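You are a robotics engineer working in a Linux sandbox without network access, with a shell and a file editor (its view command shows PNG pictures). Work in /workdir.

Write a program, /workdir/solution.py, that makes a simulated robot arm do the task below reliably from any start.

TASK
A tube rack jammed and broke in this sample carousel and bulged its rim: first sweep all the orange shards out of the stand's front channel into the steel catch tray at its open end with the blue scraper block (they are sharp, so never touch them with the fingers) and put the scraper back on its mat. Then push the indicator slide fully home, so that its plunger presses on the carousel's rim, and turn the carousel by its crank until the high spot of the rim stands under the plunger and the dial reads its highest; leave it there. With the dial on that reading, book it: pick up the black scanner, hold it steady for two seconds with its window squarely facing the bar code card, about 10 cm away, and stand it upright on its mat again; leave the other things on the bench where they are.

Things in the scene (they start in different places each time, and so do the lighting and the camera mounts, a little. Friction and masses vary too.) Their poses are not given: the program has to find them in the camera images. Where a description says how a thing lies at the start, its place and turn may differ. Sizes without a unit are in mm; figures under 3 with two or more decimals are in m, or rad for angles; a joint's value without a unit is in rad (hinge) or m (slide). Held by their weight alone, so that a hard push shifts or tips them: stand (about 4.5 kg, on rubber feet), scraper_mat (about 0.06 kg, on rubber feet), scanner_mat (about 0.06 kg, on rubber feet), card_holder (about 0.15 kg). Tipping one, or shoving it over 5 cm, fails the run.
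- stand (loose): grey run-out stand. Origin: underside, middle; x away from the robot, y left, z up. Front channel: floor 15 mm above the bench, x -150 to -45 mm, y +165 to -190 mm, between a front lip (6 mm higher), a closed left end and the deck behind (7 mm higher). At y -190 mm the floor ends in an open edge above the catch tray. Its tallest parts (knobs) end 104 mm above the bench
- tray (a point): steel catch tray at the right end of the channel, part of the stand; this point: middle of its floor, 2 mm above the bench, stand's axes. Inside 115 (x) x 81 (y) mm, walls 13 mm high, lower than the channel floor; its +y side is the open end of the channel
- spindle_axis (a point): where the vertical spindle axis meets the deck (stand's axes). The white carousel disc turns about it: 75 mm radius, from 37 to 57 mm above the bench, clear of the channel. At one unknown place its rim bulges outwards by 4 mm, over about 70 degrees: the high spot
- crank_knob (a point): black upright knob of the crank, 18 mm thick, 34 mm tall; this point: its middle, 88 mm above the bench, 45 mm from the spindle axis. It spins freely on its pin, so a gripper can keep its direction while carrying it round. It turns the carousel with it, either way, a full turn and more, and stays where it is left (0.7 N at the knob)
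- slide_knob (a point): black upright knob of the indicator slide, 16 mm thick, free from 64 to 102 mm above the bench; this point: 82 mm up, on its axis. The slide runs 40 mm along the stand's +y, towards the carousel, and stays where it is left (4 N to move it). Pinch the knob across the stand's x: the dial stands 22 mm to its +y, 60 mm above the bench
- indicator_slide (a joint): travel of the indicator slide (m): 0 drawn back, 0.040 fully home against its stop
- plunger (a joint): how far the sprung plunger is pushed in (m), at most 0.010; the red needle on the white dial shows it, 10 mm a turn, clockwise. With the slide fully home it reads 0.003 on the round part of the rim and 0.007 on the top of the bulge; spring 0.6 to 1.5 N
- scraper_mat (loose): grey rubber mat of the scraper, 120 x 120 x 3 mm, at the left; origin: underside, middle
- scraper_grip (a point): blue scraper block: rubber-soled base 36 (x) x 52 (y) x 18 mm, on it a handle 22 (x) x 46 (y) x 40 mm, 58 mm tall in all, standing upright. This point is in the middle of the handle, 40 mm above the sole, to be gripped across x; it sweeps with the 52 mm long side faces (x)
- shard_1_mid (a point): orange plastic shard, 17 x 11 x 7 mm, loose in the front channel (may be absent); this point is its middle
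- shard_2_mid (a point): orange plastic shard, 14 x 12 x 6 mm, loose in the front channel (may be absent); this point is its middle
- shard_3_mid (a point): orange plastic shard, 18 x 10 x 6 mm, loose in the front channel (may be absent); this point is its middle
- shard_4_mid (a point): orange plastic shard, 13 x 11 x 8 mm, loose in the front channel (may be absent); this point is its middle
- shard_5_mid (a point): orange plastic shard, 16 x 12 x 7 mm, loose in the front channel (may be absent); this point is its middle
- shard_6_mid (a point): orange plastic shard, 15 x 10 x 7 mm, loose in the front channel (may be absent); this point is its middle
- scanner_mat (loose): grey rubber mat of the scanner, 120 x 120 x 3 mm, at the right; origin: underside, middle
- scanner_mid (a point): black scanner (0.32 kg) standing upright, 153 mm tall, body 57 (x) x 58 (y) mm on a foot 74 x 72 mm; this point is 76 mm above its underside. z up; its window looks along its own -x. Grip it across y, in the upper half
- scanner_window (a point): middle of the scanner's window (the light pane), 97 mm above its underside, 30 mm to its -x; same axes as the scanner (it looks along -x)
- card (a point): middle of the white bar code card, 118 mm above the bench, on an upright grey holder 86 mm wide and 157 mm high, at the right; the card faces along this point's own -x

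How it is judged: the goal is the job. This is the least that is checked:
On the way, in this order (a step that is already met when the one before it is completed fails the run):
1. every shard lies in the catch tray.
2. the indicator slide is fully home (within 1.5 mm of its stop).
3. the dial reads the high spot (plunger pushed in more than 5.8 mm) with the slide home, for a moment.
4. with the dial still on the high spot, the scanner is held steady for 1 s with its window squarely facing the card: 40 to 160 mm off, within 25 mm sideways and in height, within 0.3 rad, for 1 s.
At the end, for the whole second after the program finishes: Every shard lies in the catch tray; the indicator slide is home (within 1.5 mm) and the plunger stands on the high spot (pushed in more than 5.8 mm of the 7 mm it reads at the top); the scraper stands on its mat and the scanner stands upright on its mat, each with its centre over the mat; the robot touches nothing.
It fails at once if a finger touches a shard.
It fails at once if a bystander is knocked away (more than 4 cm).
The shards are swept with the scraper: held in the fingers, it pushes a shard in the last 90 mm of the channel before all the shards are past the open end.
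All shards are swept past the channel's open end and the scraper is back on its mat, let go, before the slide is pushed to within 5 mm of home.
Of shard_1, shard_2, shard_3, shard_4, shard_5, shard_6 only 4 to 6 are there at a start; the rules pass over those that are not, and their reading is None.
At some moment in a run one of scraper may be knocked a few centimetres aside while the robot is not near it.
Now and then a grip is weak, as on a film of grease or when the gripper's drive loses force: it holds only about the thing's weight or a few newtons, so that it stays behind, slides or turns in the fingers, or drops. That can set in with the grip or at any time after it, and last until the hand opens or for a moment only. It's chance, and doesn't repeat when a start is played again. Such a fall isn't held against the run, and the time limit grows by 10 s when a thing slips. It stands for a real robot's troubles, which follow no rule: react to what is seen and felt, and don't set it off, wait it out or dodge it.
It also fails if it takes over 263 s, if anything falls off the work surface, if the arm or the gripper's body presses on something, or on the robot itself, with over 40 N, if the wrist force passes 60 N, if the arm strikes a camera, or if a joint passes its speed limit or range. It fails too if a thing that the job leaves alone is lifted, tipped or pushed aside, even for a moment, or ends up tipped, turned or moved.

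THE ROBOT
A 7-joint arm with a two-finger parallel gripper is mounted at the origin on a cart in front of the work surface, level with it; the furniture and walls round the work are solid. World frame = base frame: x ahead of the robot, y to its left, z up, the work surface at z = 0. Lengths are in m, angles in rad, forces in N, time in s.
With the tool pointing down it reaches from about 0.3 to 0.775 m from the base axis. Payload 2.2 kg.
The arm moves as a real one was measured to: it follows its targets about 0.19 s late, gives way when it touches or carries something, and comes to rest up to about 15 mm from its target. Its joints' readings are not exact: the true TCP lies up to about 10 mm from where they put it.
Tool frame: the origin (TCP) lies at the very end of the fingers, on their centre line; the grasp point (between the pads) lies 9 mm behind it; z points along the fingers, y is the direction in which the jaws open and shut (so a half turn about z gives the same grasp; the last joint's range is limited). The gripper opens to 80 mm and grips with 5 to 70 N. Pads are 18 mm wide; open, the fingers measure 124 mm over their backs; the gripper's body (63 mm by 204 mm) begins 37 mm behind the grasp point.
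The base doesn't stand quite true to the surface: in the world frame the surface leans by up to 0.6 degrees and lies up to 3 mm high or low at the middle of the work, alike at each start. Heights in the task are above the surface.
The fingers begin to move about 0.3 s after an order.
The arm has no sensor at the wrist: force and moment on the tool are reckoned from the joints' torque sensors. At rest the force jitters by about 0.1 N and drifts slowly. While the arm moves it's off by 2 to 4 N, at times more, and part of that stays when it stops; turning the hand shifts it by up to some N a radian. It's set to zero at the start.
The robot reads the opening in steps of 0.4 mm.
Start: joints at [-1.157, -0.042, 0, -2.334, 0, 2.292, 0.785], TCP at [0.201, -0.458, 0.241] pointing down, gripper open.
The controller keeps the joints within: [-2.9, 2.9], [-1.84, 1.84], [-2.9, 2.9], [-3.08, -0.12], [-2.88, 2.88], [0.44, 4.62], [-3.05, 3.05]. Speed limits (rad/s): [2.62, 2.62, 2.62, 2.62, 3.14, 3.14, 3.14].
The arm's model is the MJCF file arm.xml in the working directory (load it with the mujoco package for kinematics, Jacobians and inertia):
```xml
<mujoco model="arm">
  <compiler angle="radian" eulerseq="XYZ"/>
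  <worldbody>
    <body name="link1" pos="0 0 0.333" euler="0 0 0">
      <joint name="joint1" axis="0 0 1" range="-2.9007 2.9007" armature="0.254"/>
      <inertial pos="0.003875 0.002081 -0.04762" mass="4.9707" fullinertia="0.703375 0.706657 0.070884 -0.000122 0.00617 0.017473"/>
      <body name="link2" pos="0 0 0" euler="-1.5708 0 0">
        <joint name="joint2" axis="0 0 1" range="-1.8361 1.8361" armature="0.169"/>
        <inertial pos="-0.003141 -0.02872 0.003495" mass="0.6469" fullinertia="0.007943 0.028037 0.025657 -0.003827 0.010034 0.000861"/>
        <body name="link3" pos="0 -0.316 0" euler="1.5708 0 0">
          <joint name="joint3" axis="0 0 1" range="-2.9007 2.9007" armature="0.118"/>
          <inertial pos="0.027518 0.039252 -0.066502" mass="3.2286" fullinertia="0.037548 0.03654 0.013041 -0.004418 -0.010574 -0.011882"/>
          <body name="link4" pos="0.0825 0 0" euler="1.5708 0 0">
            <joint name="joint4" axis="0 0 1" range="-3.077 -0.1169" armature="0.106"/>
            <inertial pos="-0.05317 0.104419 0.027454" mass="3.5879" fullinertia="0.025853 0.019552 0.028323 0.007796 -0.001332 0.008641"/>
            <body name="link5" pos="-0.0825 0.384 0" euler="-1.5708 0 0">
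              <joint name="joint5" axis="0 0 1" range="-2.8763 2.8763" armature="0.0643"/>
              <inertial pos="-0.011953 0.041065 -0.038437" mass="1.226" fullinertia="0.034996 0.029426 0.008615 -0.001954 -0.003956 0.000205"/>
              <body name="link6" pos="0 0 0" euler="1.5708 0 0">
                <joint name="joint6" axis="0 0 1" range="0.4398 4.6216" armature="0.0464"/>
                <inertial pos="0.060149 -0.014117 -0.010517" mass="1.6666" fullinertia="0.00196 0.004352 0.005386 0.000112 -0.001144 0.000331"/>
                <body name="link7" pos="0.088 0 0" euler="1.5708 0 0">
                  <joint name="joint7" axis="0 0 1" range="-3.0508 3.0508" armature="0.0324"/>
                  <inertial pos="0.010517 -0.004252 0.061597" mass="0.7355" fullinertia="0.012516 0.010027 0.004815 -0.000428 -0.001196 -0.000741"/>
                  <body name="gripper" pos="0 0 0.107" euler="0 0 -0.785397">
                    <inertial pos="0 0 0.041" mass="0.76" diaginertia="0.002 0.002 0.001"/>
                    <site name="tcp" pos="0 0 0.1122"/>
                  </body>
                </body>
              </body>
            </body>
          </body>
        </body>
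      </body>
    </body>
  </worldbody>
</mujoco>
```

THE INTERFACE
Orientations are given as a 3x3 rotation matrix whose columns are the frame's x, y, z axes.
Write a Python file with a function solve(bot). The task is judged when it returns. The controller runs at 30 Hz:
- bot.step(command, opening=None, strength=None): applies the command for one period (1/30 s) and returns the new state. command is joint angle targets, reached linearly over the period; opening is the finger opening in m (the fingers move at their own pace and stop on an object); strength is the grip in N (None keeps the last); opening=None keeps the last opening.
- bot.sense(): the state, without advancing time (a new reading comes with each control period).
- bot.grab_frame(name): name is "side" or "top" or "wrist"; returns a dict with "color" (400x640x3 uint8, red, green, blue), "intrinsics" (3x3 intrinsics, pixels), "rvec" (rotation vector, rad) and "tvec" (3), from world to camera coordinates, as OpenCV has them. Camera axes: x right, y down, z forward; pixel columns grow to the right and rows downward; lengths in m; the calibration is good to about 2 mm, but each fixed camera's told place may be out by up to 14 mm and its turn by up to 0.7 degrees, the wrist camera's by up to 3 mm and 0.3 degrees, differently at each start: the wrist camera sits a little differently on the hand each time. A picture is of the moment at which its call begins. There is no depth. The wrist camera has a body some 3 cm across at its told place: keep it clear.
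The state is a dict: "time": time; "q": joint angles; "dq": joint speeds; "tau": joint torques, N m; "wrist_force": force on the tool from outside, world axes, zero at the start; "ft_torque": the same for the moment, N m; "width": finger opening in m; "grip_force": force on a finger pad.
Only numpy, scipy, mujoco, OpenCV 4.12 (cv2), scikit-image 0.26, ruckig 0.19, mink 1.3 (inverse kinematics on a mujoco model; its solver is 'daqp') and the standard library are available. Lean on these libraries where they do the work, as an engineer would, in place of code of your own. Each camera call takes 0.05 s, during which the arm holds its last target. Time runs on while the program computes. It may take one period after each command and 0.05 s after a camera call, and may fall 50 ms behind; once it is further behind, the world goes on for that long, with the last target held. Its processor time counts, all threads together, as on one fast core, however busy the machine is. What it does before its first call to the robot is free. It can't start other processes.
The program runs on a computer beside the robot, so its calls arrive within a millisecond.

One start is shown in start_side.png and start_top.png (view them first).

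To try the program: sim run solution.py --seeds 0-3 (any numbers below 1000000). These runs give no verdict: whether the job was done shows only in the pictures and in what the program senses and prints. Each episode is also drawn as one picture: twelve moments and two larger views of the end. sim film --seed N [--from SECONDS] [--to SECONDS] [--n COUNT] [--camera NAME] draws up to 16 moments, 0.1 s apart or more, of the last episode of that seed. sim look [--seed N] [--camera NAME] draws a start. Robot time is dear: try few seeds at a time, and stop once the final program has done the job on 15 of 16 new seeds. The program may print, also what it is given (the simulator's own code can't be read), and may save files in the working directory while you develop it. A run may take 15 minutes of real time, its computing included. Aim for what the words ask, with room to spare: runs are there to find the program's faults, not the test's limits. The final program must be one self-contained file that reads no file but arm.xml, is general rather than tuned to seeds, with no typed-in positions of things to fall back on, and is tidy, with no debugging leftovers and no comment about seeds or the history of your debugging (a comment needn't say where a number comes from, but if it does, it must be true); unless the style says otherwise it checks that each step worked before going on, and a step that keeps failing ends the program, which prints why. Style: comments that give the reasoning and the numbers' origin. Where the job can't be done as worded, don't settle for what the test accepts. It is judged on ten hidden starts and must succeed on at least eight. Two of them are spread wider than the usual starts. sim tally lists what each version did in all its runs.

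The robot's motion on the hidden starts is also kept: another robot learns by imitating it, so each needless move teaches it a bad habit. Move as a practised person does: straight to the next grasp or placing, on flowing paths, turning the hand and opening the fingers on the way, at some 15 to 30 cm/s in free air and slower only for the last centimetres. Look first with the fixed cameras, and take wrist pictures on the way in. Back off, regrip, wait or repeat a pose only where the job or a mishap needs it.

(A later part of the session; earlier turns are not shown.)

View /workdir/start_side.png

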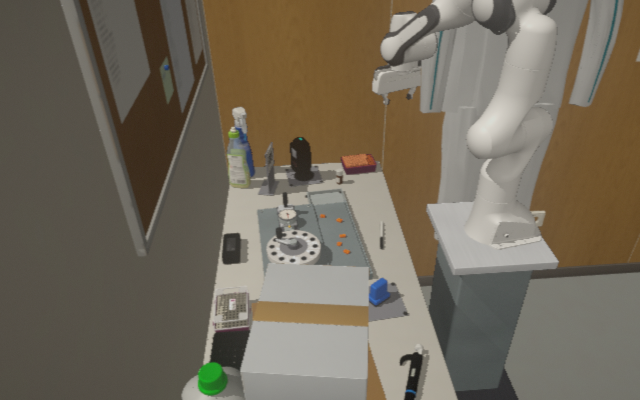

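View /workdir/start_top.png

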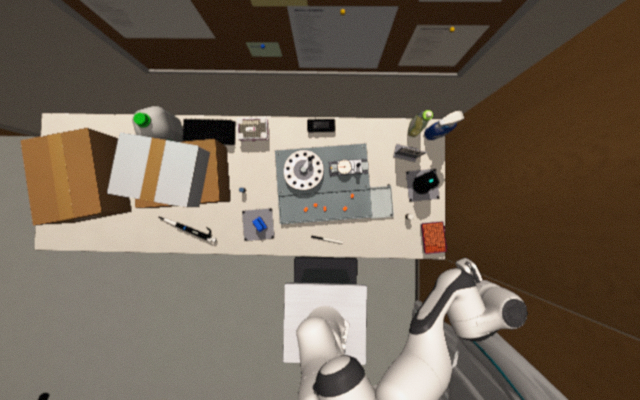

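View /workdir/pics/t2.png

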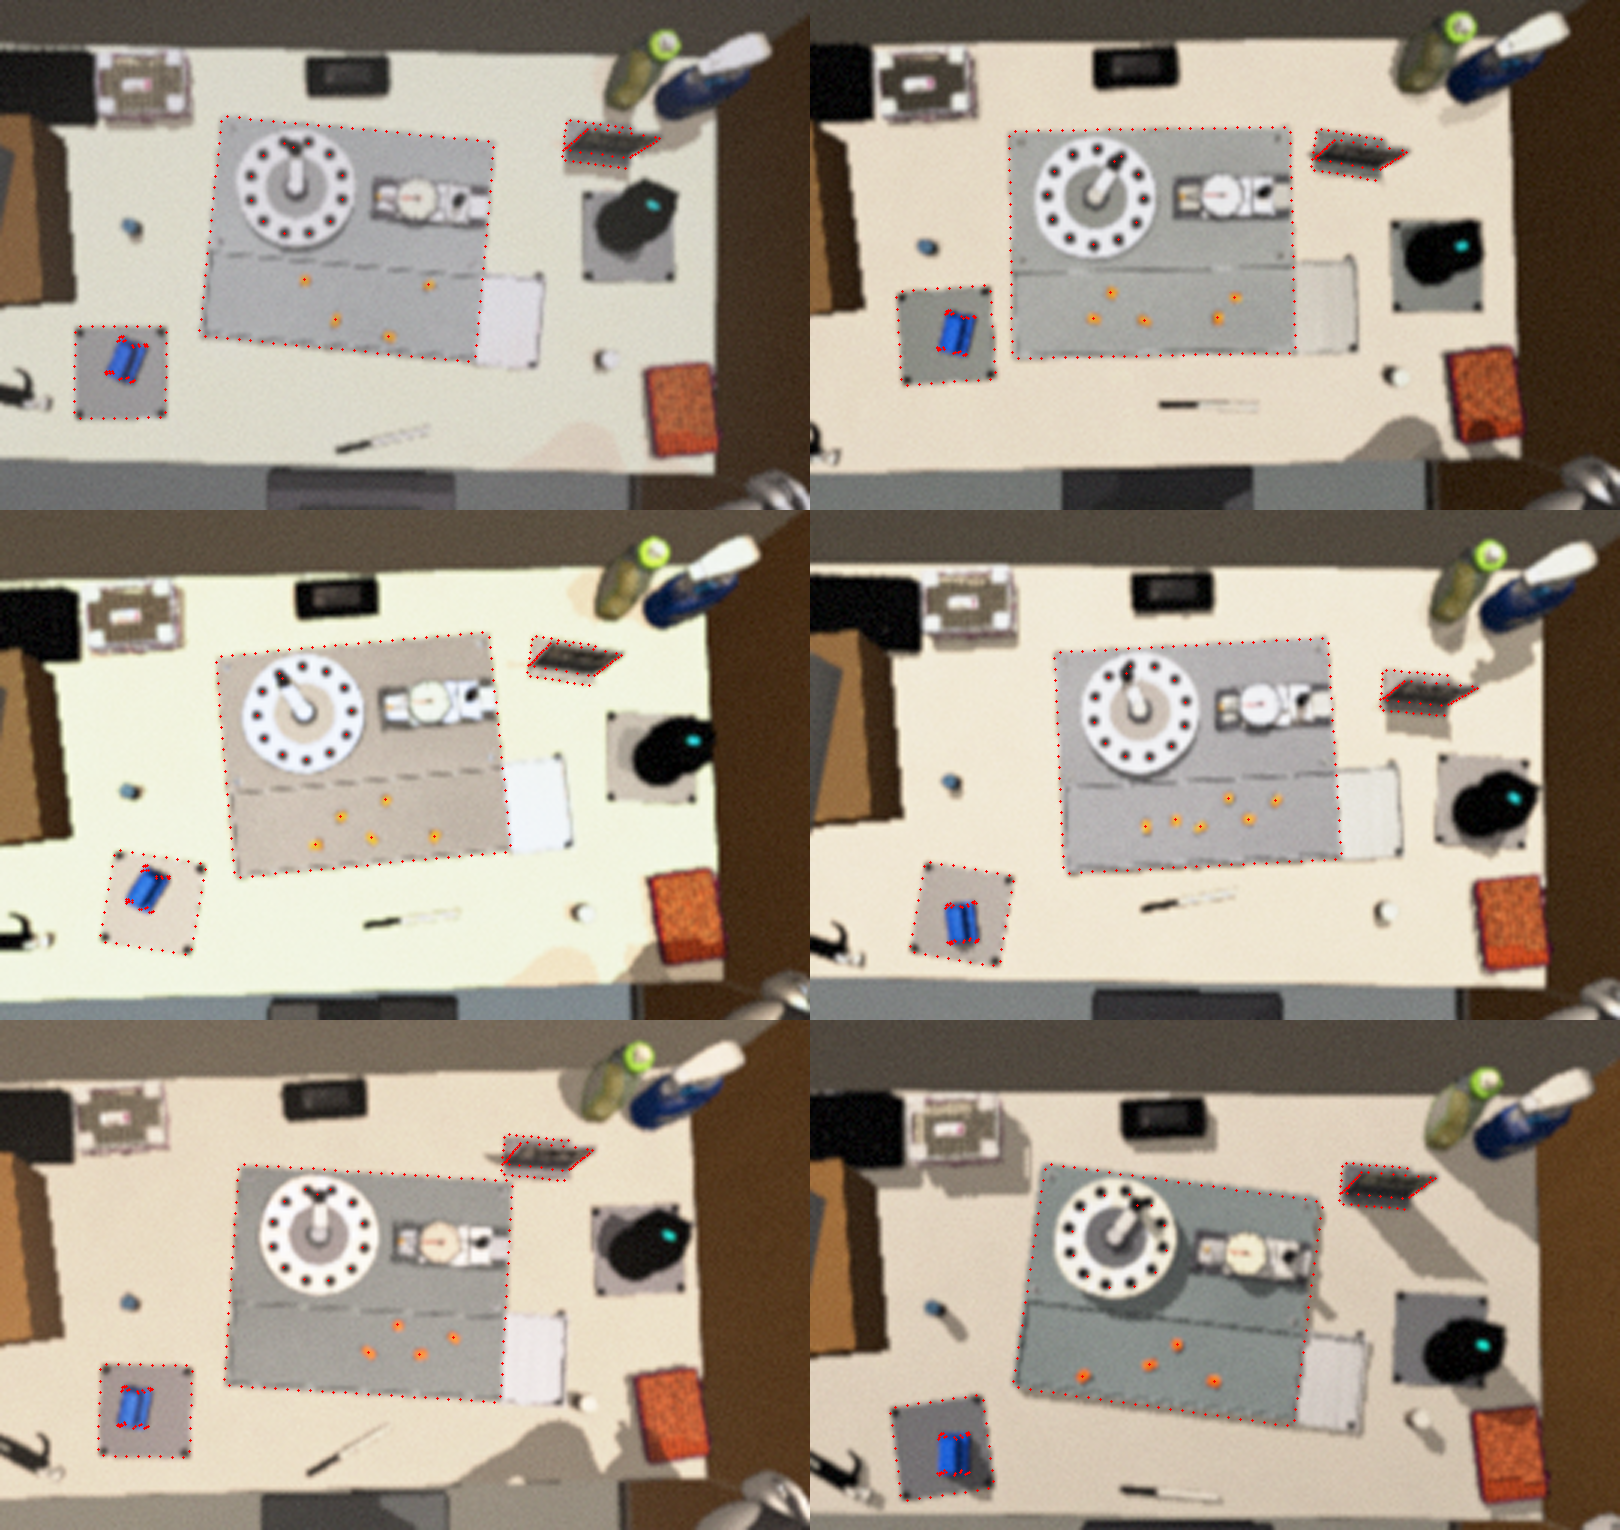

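```bash
cd /workdir; cat >> dev/v5.py <<'E'
for n,o in dict(rail1=[(3,491.7,254.3),(5,297.7,316.7),(1,32.3,127.7)],rail2=[(3,487,295.7),(7,533.3,130),(1,26.7,80)],knob=[(3,621.7,336.7),(5,341.7,340),(7,519,166),(4,416,265)],block=[(3,549,258.3),(5,286.7,291.7)],plate=[(3,527.7,240.7),(5,281.7,282.7)]).items(): print(n,tri(o)+[0,5,0])
E
python dev/v5.py
cat > src/c_arm.py <<'E'
# ---------------------------------------------------------------- calibration

MODEL = mujoco.MjModel.from_xml_path("arm.xml")
DATA = mujoco.MjData(MODEL)


def tcp_frame(q):
    """Axes and place of the TCP in the base frame."""
    DATA.qpos[:] = q
    mujoco.mj_kinematics(MODEL, DATA)
    return DATA.site_xmat[0].reshape(3, 3).copy(), DATA.site_xpos[0].copy()


def rotation(rotvec):
    return cv2.Rodrigues(np.array(rotvec))[0]


class Calibration:
    """Kalman filter over all that lies between the joint readings and the stand.

    Its state: joint offsets, the wrist camera's shift and turn, the stand's place and turn in the
    base frame, and the phase of the carousel's holes. It is fed the black marks of the stand.
    """
    JOINTS, SHIFT, TURN, PLACE, LEAN, PHASE = (slice(0, 7), slice(7, 10), slice(10, 13),
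                                               slice(13, 16), slice(16, 19), 19)
    MARK_SIZES = np.array([0.015] * 12 + [0.005] * 4)       # holes, screws (measured)

    def __init__(self, stand, phase):
        self.state = np.r_[np.zeros(13), stand[:2], 0, 0, 0, stand[2], phase]
        # Spreads from the task's error bounds. An offset of joint 1 only looks like a moved stand.
        spread = [0] + [0.007] * 6 + [0.0017] * 3 + [0.003] * 3 + [0.015, 0.015, 0.003,
                                                                   0.006, 0.006, 0.015, 0.05]
        self.cov = np.diag(np.square(spread))
        self.marks_used = 0

    @property
    def phase(self):
        return self.state[self.PHASE]

    def expect_phase(self, phase):
        """The carousel has been turned: its phase is known only roughly again."""
        self.state[self.PHASE] = phase
        self.cov[self.PHASE, :] = self.cov[:, self.PHASE] = 0
        self.cov[self.PHASE, self.PHASE] = 0.05 ** 2

    def hand(self, q):
        """The hand's pose (x, y, z, yaw) on the stand."""
        axes, tcp = tcp_frame(q + self.state[self.JOINTS])
        back = rotation(self.state[self.LEAN]).T
        ahead = back @ axes[:, 0]
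        return np.r_[back @ (tcp - self.state[self.PLACE]), np.arctan2(ahead[1], ahead[0])]

    def camera(self, told, q, state):
        """Axes and origin, on the stand, of the wrist camera that is told to be at `told`."""
        read_axes, read_tcp = tcp_frame(q)
        axes, tcp = tcp_frame(q + state[self.JOINTS])
        back, fix = rotation(state[self.LEAN]).T, axes @ read_axes.T
        origin = tcp + fix @ (told.origin - read_tcp) + axes @ state[self.SHIFT]
        return back @ fix @ told.axes @ rotation(state[self.TURN]), back @ (origin - state[self.PLACE])

    def observe(self, frame, q, learn=True):
        """The wrist picture as a view in the stand's frame, after learning from its marks."""
        told, view = View.as_told(frame), View.as_told(frame)

        def predict(state):
            view.axes, view.origin = self.camera(told, q, state)
            return view.project(np.vstack([holes(state[self.PHASE]), SCREWS]))

        view.spots, view.holes_seen = dark_spots(view) if learn else np.empty((0, 3)), 0
        if len(view.spots):
            expected = predict(self.state)
            slopes = np.stack([(predict(self.state + 1e-5 * unit) - expected) / 1e-5
                               for unit in np.eye(len(self.state))], axis=-1)
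            spots, marks = self.pair_up(view, expected, slopes)
            if len(marks):
                slope = slopes[marks].reshape(-1, len(self.state))
                self.cov[self.PLACE, self.PLACE] += np.eye(3) * 0.0001 ** 2     # never quite closes
                gain = np.linalg.solve(slope @ self.cov @ slope.T + np.eye(len(slope)) * 0.7 ** 2,
                                       slope @ self.cov).T                     # 0.7 pixels of noise
                before = self.state
                for _ in range(2):      # twice, as the first step can be centimetres long
                    miss = (view.spots[spots, :2] - predict(self.state)[marks]).ravel()
                    self.state = before + gain @ (miss + slope @ (self.state - before))
                self.cov = self.cov - gain @ slope @ self.cov
                self.marks_used += len(marks)
                view.holes_seen = np.sum(marks < 12)
        predict(self.state)
        return view

    def pair_up(self, view, expected, slopes):
        """Which spot is which mark: the plausible common shift that pairs the most of them."""
        points = np.vstack([holes(self.phase), SCREWS])
        pixel = (points - view.origin) @ view.axes[:, 2] / view.intrinsics[0, 0]
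        spread = np.sqrt(np.einsum("mik,kl,mil->m", slopes, self.cov, slopes)) * pixel
        shifts = np.stack([view.on_plane(view.spots[:, :2], p[2]) - p[:2] for p in points], axis=1)
        size = view.spots[:, 2:] * pixel / self.MARK_SIZES
        spots, marks = np.nonzero((size > 0.7) & (size < 1.45)
                                  & (np.linalg.norm(shifts, axis=-1) < 0.002 + 2.5 * spread))
        if len(spots) == 0:
            return spots, marks
        shifts = shifts[spots, marks]
        tolerance = 0.005 if self.marks_used == 0 else 0.003
        apart = np.linalg.norm(shifts[:, None] - shifts, axis=-1)
        agree = apart[np.argmin(np.minimum(apart, tolerance).sum(axis=1))] < tolerance
        # Wide gates can pair a few spots by chance, so the first fix needs five marks.
        if self.marks_used == 0 and agree.sum() < 5:
            agree[:] = False
        return spots[agree], marks[agree]


# ---------------------------------------------------------------- motion

FREE_SPEED, TURN_SPEED = 0.28, 1.2      # m/s, rad/s


class Stroke:
    """One smooth rest-to-rest displacement. Overlapping strokes add up to a flowing path."""

    def __init__(self, shift, speed=FREE_SPEED, shape=None, length=None):
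        """`shape` maps progress, 0 to 1, to a displacement, for a curve `length` long."""
        self.shift, self.start = np.array(shift, float), 0.0
        self.shape = shape or (lambda share: share * self.shift)
        length = max(length or np.linalg.norm(self.shift[:3]), abs(shift[3]) * speed / TURN_SPEED, 1e-5)
        limits = InputParameter(1)
        limits.current_position, limits.target_position = [0], [1]
        limits.max_velocity, limits.max_acceleration, limits.max_jerk = (
            [speed / length], [0.8 / length], [4.0 / length])
        self.profile = Trajectory(1)
        Ruckig(1).calculate(limits, self.profile)
        self.duration = self.profile.duration

    def at(self, time):
        share = np.clip((time - self.start) / self.duration, 0, 1)
        return self.shape(self.profile.at_time(share * self.profile.duration)[0][0])

    def time_to(self, share):
        """How long the stroke takes to cover this share of its way."""
        times = np.linspace(0, self.profile.duration, 30)
        covered = [self.profile.at_time(t)[0][0] for t in times]
        return np.interp(share, covered, times) * self.duration / self.profile.duration

    @property
    def end(self):
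        return self.start + self.duration


class Arm:
    """Plays strokes on the arm and makes up for its lag, friction and sag.

    The arm's model was fitted to logged motions: after a dead time it pulls towards its target
    with springs and dampers at the joints and at the flange, against dry friction in each joint.
    """
    PERIOD, DEAD_TIME = 1 / 30, 0.07
    JOINT_SPRING, JOINT_DAMPER = np.diag([40, 30, 50, 25, 35, 25, 10]), np.diag([5.5, 7, 5, 5.7, 3, 2.5, 1.2])
    FLANGE_SPRING, FLANGE_DAMPER = np.diag([400] * 3 + [15] * 3), np.diag([37] * 3 + [2] * 3)
    FRICTION = np.array([0.71, 1.05, 0.7, 0.78, 0.7, 0.72, 0.32])
    SAG = 2.5                           # N of the hand's weight that the arm does not hold up itself
    MOVING = [0, 1, 3, 4, 5, 6]         # joint 3 stays at zero, which keeps the elbow up

    def __init__(self, bot, calibration):
        self.bot, self.calibration, self.state = bot, calibration, bot.sense()
        self.clock, self.strokes = 0.0, []
        self.rest = calibration.hand(self.state["q"])       # the pose that the strokes add to
        self.applied = [calibration.state.copy(), calibration.state.copy()]
        self.opening, self.strength = None, None
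        self.push = np.zeros(3)         # force that the hand is to exert, N
        self.yielding = np.zeros(3)     # 1 for each axis on which a contact guides the hand
        self.wrench, self.trim, self.friction = np.zeros(3), np.zeros(6), np.zeros(7)
        self.history = deque([(self.state["time"], self.state["q"])], maxlen=10)
        self.last_time = self.state["time"]
        self.configuration = mink.Configuration(MODEL, self.state["q"])
        self.reach_task = mink.FrameTask("tcp", "site", position_cost=1.0, orientation_cost=0.5)
        self.elbow_task = mink.PostureTask(MODEL, cost=[0, 0, 0.05, 0, 0, 0, 0])
        self.elbow_task.set_target(np.zeros(7))

    @property
    def pose(self):
        return self.calibration.hand(self.state["q"])

    @property
    def goal(self):
        return self.rest + sum(stroke.shift for stroke in self.strokes)

    @property
    def end(self):
        return max([self.clock] + [stroke.end for stroke in self.strokes])

    def planned(self, time):
        return self.rest + sum(stroke.at(time) for stroke in self.strokes)

    def add(self, stroke, start=None):
        stroke.start = max(self.clock, self.clock if start is None else start)
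        self.strokes.append(stroke)
        return stroke

    def move(self, x=None, y=None, z=None, yaw=None, speed=FREE_SPEED, start=None):
        """Add a stroke that takes the named coordinates of the goal to new values."""
        shift = [0 if new is None else new - old for new, old in zip((x, y, z, yaw), self.goal)]
        return self.add(Stroke(shift, speed), start)

    def steer(self, goal, by=None):
        """Bend the motion under way towards a corrected goal, to be there by the given time."""
        stroke = Stroke(goal - self.goal)
        stroke.duration = max(stroke.duration, 0.3, 0 if by is None else by - self.clock)
        self.add(stroke)

    def brake(self, duration=0.3):
        """Drop all strokes and come smoothly to rest."""
        here = self.planned(self.clock)
        run = (self.planned(self.clock + 0.01) - here) / 0.01 * duration
        self.rest, self.strokes = here, []
        self.add(Coast(run, duration))

    def grip(self, opening, strength=None):
        self.opening, self.strength = opening, strength

    def joints_for(self, pose):
        """Joint readings that put the hand at this pose on the stand."""
        # A new calibration is eased in over half a second, so that it does not jolt the arm.
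        self.applied[0] += 0.25 * (self.calibration.state - self.applied[0])
        self.applied[1] += 0.25 * (self.applied[0] - self.applied[1])
        state = self.applied[1]
        lean = rotation(state[Calibration.LEAN])
        self.reach_task.set_target(mink.SE3.from_rotation_and_translation(
            mink.SO3.from_matrix(lean @ tool_down(pose[3])), lean @ pose[:3] + state[Calibration.PLACE]))
        for _ in range(2):
            step = mink.solve_ik(self.configuration, [self.reach_task, self.elbow_task], 1.0, "daqp", 1e-6)
            self.configuration.integrate_inplace(step, 1.0)
        return self.configuration.q - state[Calibration.JOINTS], lean

    def tick(self):
        """One control period."""
        now = self.bot.sense()["time"]
        # The plan keeps time through a camera call, but waits through any longer pause.
        self.clock += self.PERIOD + min(now - self.last_time, 0.06)
        for stroke in [s for s in self.strokes if s.end < self.clock - self.PERIOD]:
            self.rest = self.rest + stroke.shift
            self.strokes.remove(stroke)
        before, pose, after = (self.planned(self.clock + k * self.PERIOD) for k in (-1, 0, 1))
        q, lean = self.joints_for(pose)

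        DATA.qpos[:] = q
        mujoco.mj_forward(MODEL, DATA)
        tip, flange, inertia = np.zeros((6, 7)), np.zeros((6, 7)), np.zeros(7)
        mujoco.mj_jacSite(MODEL, DATA, tip[:3], tip[3:], 0)
        mujoco.mj_jacBody(MODEL, DATA, flange[:3], flange[3:], MODEL.body("gripper").id)
        speed, acceleration = np.zeros(7), np.zeros(7)
        for joints, rate in ((speed, (after - before) / (2 * self.PERIOD)),
                             (acceleration, (after - 2 * pose + before) / self.PERIOD ** 2)):
            joints[self.MOVING] = np.linalg.solve(tip[:, self.MOVING], np.r_[lean @ rate[:3], 0, 0, rate[3]])
        mujoco.mj_mulM(MODEL, DATA, inertia, acceleration)

        times, past = zip(*self.history)
        due = np.array([np.interp(self.state["time"] - self.DEAD_TIME, times, j) for j in np.transpose(past)])
        lag = due - self.state["q"]
        # Where a contact guides the hand, being off the plan is no error to work against.
        guided = np.r_[lean @ (self.yielding * (lean.T @ tip[:3] @ lag)), 0, 0, 0]
        lag[self.MOVING] -= np.linalg.solve(tip[:, self.MOVING], guided)
        error = tip @ lag
        self.trim += self.PERIOD * np.repeat([KI, KIR], 3) * error
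        self.trim = self.trim.clip(-np.repeat([3.0, 0.6], 3), np.repeat([3.0, 0.6], 3))
        self.wrench += 0.3 * (lean @ self.push - self.wrench)
        self.friction += AL * (FF * self.FRICTION * np.tanh(speed / V0 + lag / E0) - self.friction)
        wrench = self.trim + np.repeat([KP, KPR], 3) * error + np.r_[self.wrench + [0, 0, self.SAG], 0, 0, 0]
        torque = ((self.JOINT_DAMPER + flange.T @ self.FLANGE_DAMPER @ flange) @ speed
                  + inertia + self.friction + tip.T @ wrench)
        target = q + np.linalg.solve(self.JOINT_SPRING + flange.T @ self.FLANGE_SPRING @ flange, torque)

        self.state = self.bot.step(target, self.opening, self.strength)
        self.last_time = self.state["time"]
        self.history.append((self.last_time, q))


class Coast:
    """Stands in for a stroke: slows evenly to rest from the speed run / duration."""

    def __init__(self, run, duration):
        self.shift, self.duration, self.start = run / 2, duration, 0.0

    def at(self, time):
        share = min((time - self.start) / self.duration, 1)
        return self.shift * (2 * share - 2 * share ** 3 + share ** 4)

    @property
    def end(self):
        return self.start + self.duration


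E
cat > dev/t_servo.py <<'E'
from util import *
from armsim import Sim
import multiprocessing as mp,time
exec(open('src/a_head.py').read()+open('src/b_view.py').read()+open('src/c_arm.py').read())
fr0=np.array([.712,1.05,.77,.8,.9,.72,.324]);vi=[2,1,.2,.7,.5,.5,.2]
def run(a,pl=False):
    par,fs,w=a;globals().update(par)
    bot=Sim(fr0*fs,vi,w,.066);cal=Calibration(np.array([.56,.02,.08]),0);cal.state[16:18]=[.006,-.004];arm=Arm(bot,cal);L=[];E=[]
    def play(extra,pics):
        n=0;T=arm.end+extra
        while arm.clock<T:
            arm.tick();n+=1;L.append((arm.state['time'],arm.planned(arm.clock),arm.pose,bot.qs[-1],tcp_frame(arm.state['q'])[0][:2,2]))
            if pics and n%8==0: bot.hold(.05)
        E.append((arm.pose-arm.goal)[:3])
    for g,sp,pc in (([-.1,0,.24,-.5],.28,1),([-.22,.29,.1,.3],.28,1),([-.22,.29,.035,.3],.12,1),([-.22,.29,.08,.3],.2,0),([-.075,.12,.08,0],.25,0),([-.075,.12,.047,0],.1,0),([-.075,-.19,.047,0],.12,1),([-.12,.1,.07,0],.25,1),([-.12,.1,.047,0],.1,0),([-.12,-.19,.047,0],.12,0),([.045,-.148,.14,1.57],.28,1),([.045,-.148,.075,1.57],.1,1),([.048,-.146,.075,1.57],.1,0)):
        arm.move(*g,speed=sp);play(.2,pc)
    play(2,0)
    t=np.array([l[0] for l in L]);R=np.array([l[1] for l in L]);P=np.array([l[2] for l in L]);e=P-np.array([np.interp(t-.07,t,R[:,k]) for k in range(4)]).T
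    if pl: plot(t,[('ref',R[:,:3]),('err',e[:,:3]*1000),('yaw',e[:,3]*1000),('tilt',np.array([l[4] for l in L])*1000),('v',np.gradient(P[:,:3],t,axis=0)),('cmdv',np.diff([l[3] for l in L],axis=0,prepend=[L[0][3]])*30)],H=250)
    sw=(abs(R[:,2]-.047)<1e-4)
    return np.r_[np.linalg.norm(e[:,:3],axis=1).mean(),np.linalg.norm(E,axis=1).mean(),np.linalg.norm(E,axis=1).max(),abs(e[sw][:,[0,2]]).max(0),P[-45:,:3].std(0).max(),np.std([l[4] for l in L],0).max()]*1000
base=dict(KI=1200,KIR=40,KP=100,KPR=5,AL=.6,FF=.9,V0=.02,E0=.006)
if __name__=='__main__':
    V=[{}]+[{k:v} for k,vs in dict(KI=(500,2200),KIR=(15,80),KP=(0,250),KPR=(0,15),AL=(.35,1),FF=(.7,1.05),V0=(.008,.05),E0=(.003,.015,1)).items() for v in vs]
    with mp.Pool(4) as p: r=p.map(run,[({**base,**v},fs,w) for v in V for fs,w in((.8,1.8),(1.2,3.2))])
    for i,v in enumerate(V): print(v,r[2*i].round(1),r[2*i+1].round(1))
    print(run((base,1,2.6),True))
E
time OMP_NUM_THREADS=1 OPENBLAS_NUM_THREADS=1 python dev/t_servo.py
```

View /workdir/pics/p.png

```text
rail1 [  30.4249 -186.8009   28.3221]
rail2 [  60.5025 -186.5612   27.7013]
knob [  45.3261 -147.3833   96.6741]
block [  24.0711 -160.6072   48.292 ]
plate [  20.4083 -165.774    31.593 ]
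{} [1.  1.  2.3 0.9 1.1 0.2 2.2] [1.5 1.1 2.8 2.8 2.7 0.1 3.3]
{'KI': 500} [0.9 0.8 1.7 0.9 0.7 0.  2.2] [1.7 1.2 3.8 2.1 2.1 0.1 3.2]
{'KI': 2200} [0.9 0.9 2.4 0.9 0.9 0.3 2.1] [1.6 1.2 2.6 3.2 3.2 0.1 3.6]
{'KIR': 15} [1.  0.9 2.3 1.  1.  0.2 2.1] [1.5 1.1 2.8 2.8 2.7 0.1 3.5]
{'KIR': 80} [1.  1.  2.3 0.9 1.1 0.2 1.9] [1.6 1.1 2.8 2.9 2.7 0.1 3.1]
{'KP': 0} [1.1 1.1 2.5 1.1 1.3 0.3 2.2] [1.7 1.2 3.  3.3 2.8 0.1 3.3]
{'KP': 250} [0.9 0.9 2.1 0.9 0.9 0.2 2.2] [1.4 1.  2.5 2.3 2.5 0.1 3.4]
{'KPR': 0} [1.  1.  2.3 0.9 1.1 0.2 2.2] [1.5 1.1 2.8 2.9 2.7 0.1 3.5]
{'KPR': 15} [1.  1.  2.3 0.9 1.  0.2 2.1] [1.5 1.1 2.8 2.7 2.7 0.1 3.1]
{'AL': 0.35} [1.  1.1 2.7 1.  1.  0.2 2.2] [1.6 1.1 2.6 3.  2.8 0.2 3.5]
{'AL': 1} [0.9 0.9 2.1 0.8 1.1 0.2 2.2] [1.5 1.1 2.9 2.7 2.6 0.1 3.3]
{'FF': 0.7} [1.1 0.9 2.  1.3 1.4 0.1 2.4] [1.9 1.4 3.9 2.8 3.1 0.2 5. ]
{'FF': 1.05} [1.2 1.  2.1 1.6 2.5 0.3 2.6] [1.2 1.  1.9 2.  1.7 0.1 2.6]
{'V0': 0.008} [1.  1.  2.6 1.1 1.3 0.3 2.1] [1.5 1.1 2.7 2.7 2.6 0.1 3.3]
{'V0': 0.05} [1.  0.8 1.8 1.5 1.3 0.1 2.2] [1.7 1.2 2.8 2.9 2.8 0.1 3.6]
{'E0': 0.003} [0.9 0.8 1.9 0.9 0.9 0.2 1.6] [1.5 1.  2.4 2.6 2.6 0.  3.2]
{'E0': 0.015} [1.  1.  2.7 1.  1.1 0.2 2.5] [1.7 1.3 3.2 2.8 2.8 0.2 3.7]
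{'E0': 1} [1.1 1.1 3.  1.1 1.2 0.3 2.9] [1.7 1.4 3.5 2.7 2.9 0.3 4.3]
[1.1232 0.9166 1.9937 1.4651 1.5628 0.1072 2.3899]

real	0m44.248s
user	2m26.337s
sys	0m0.705s
```

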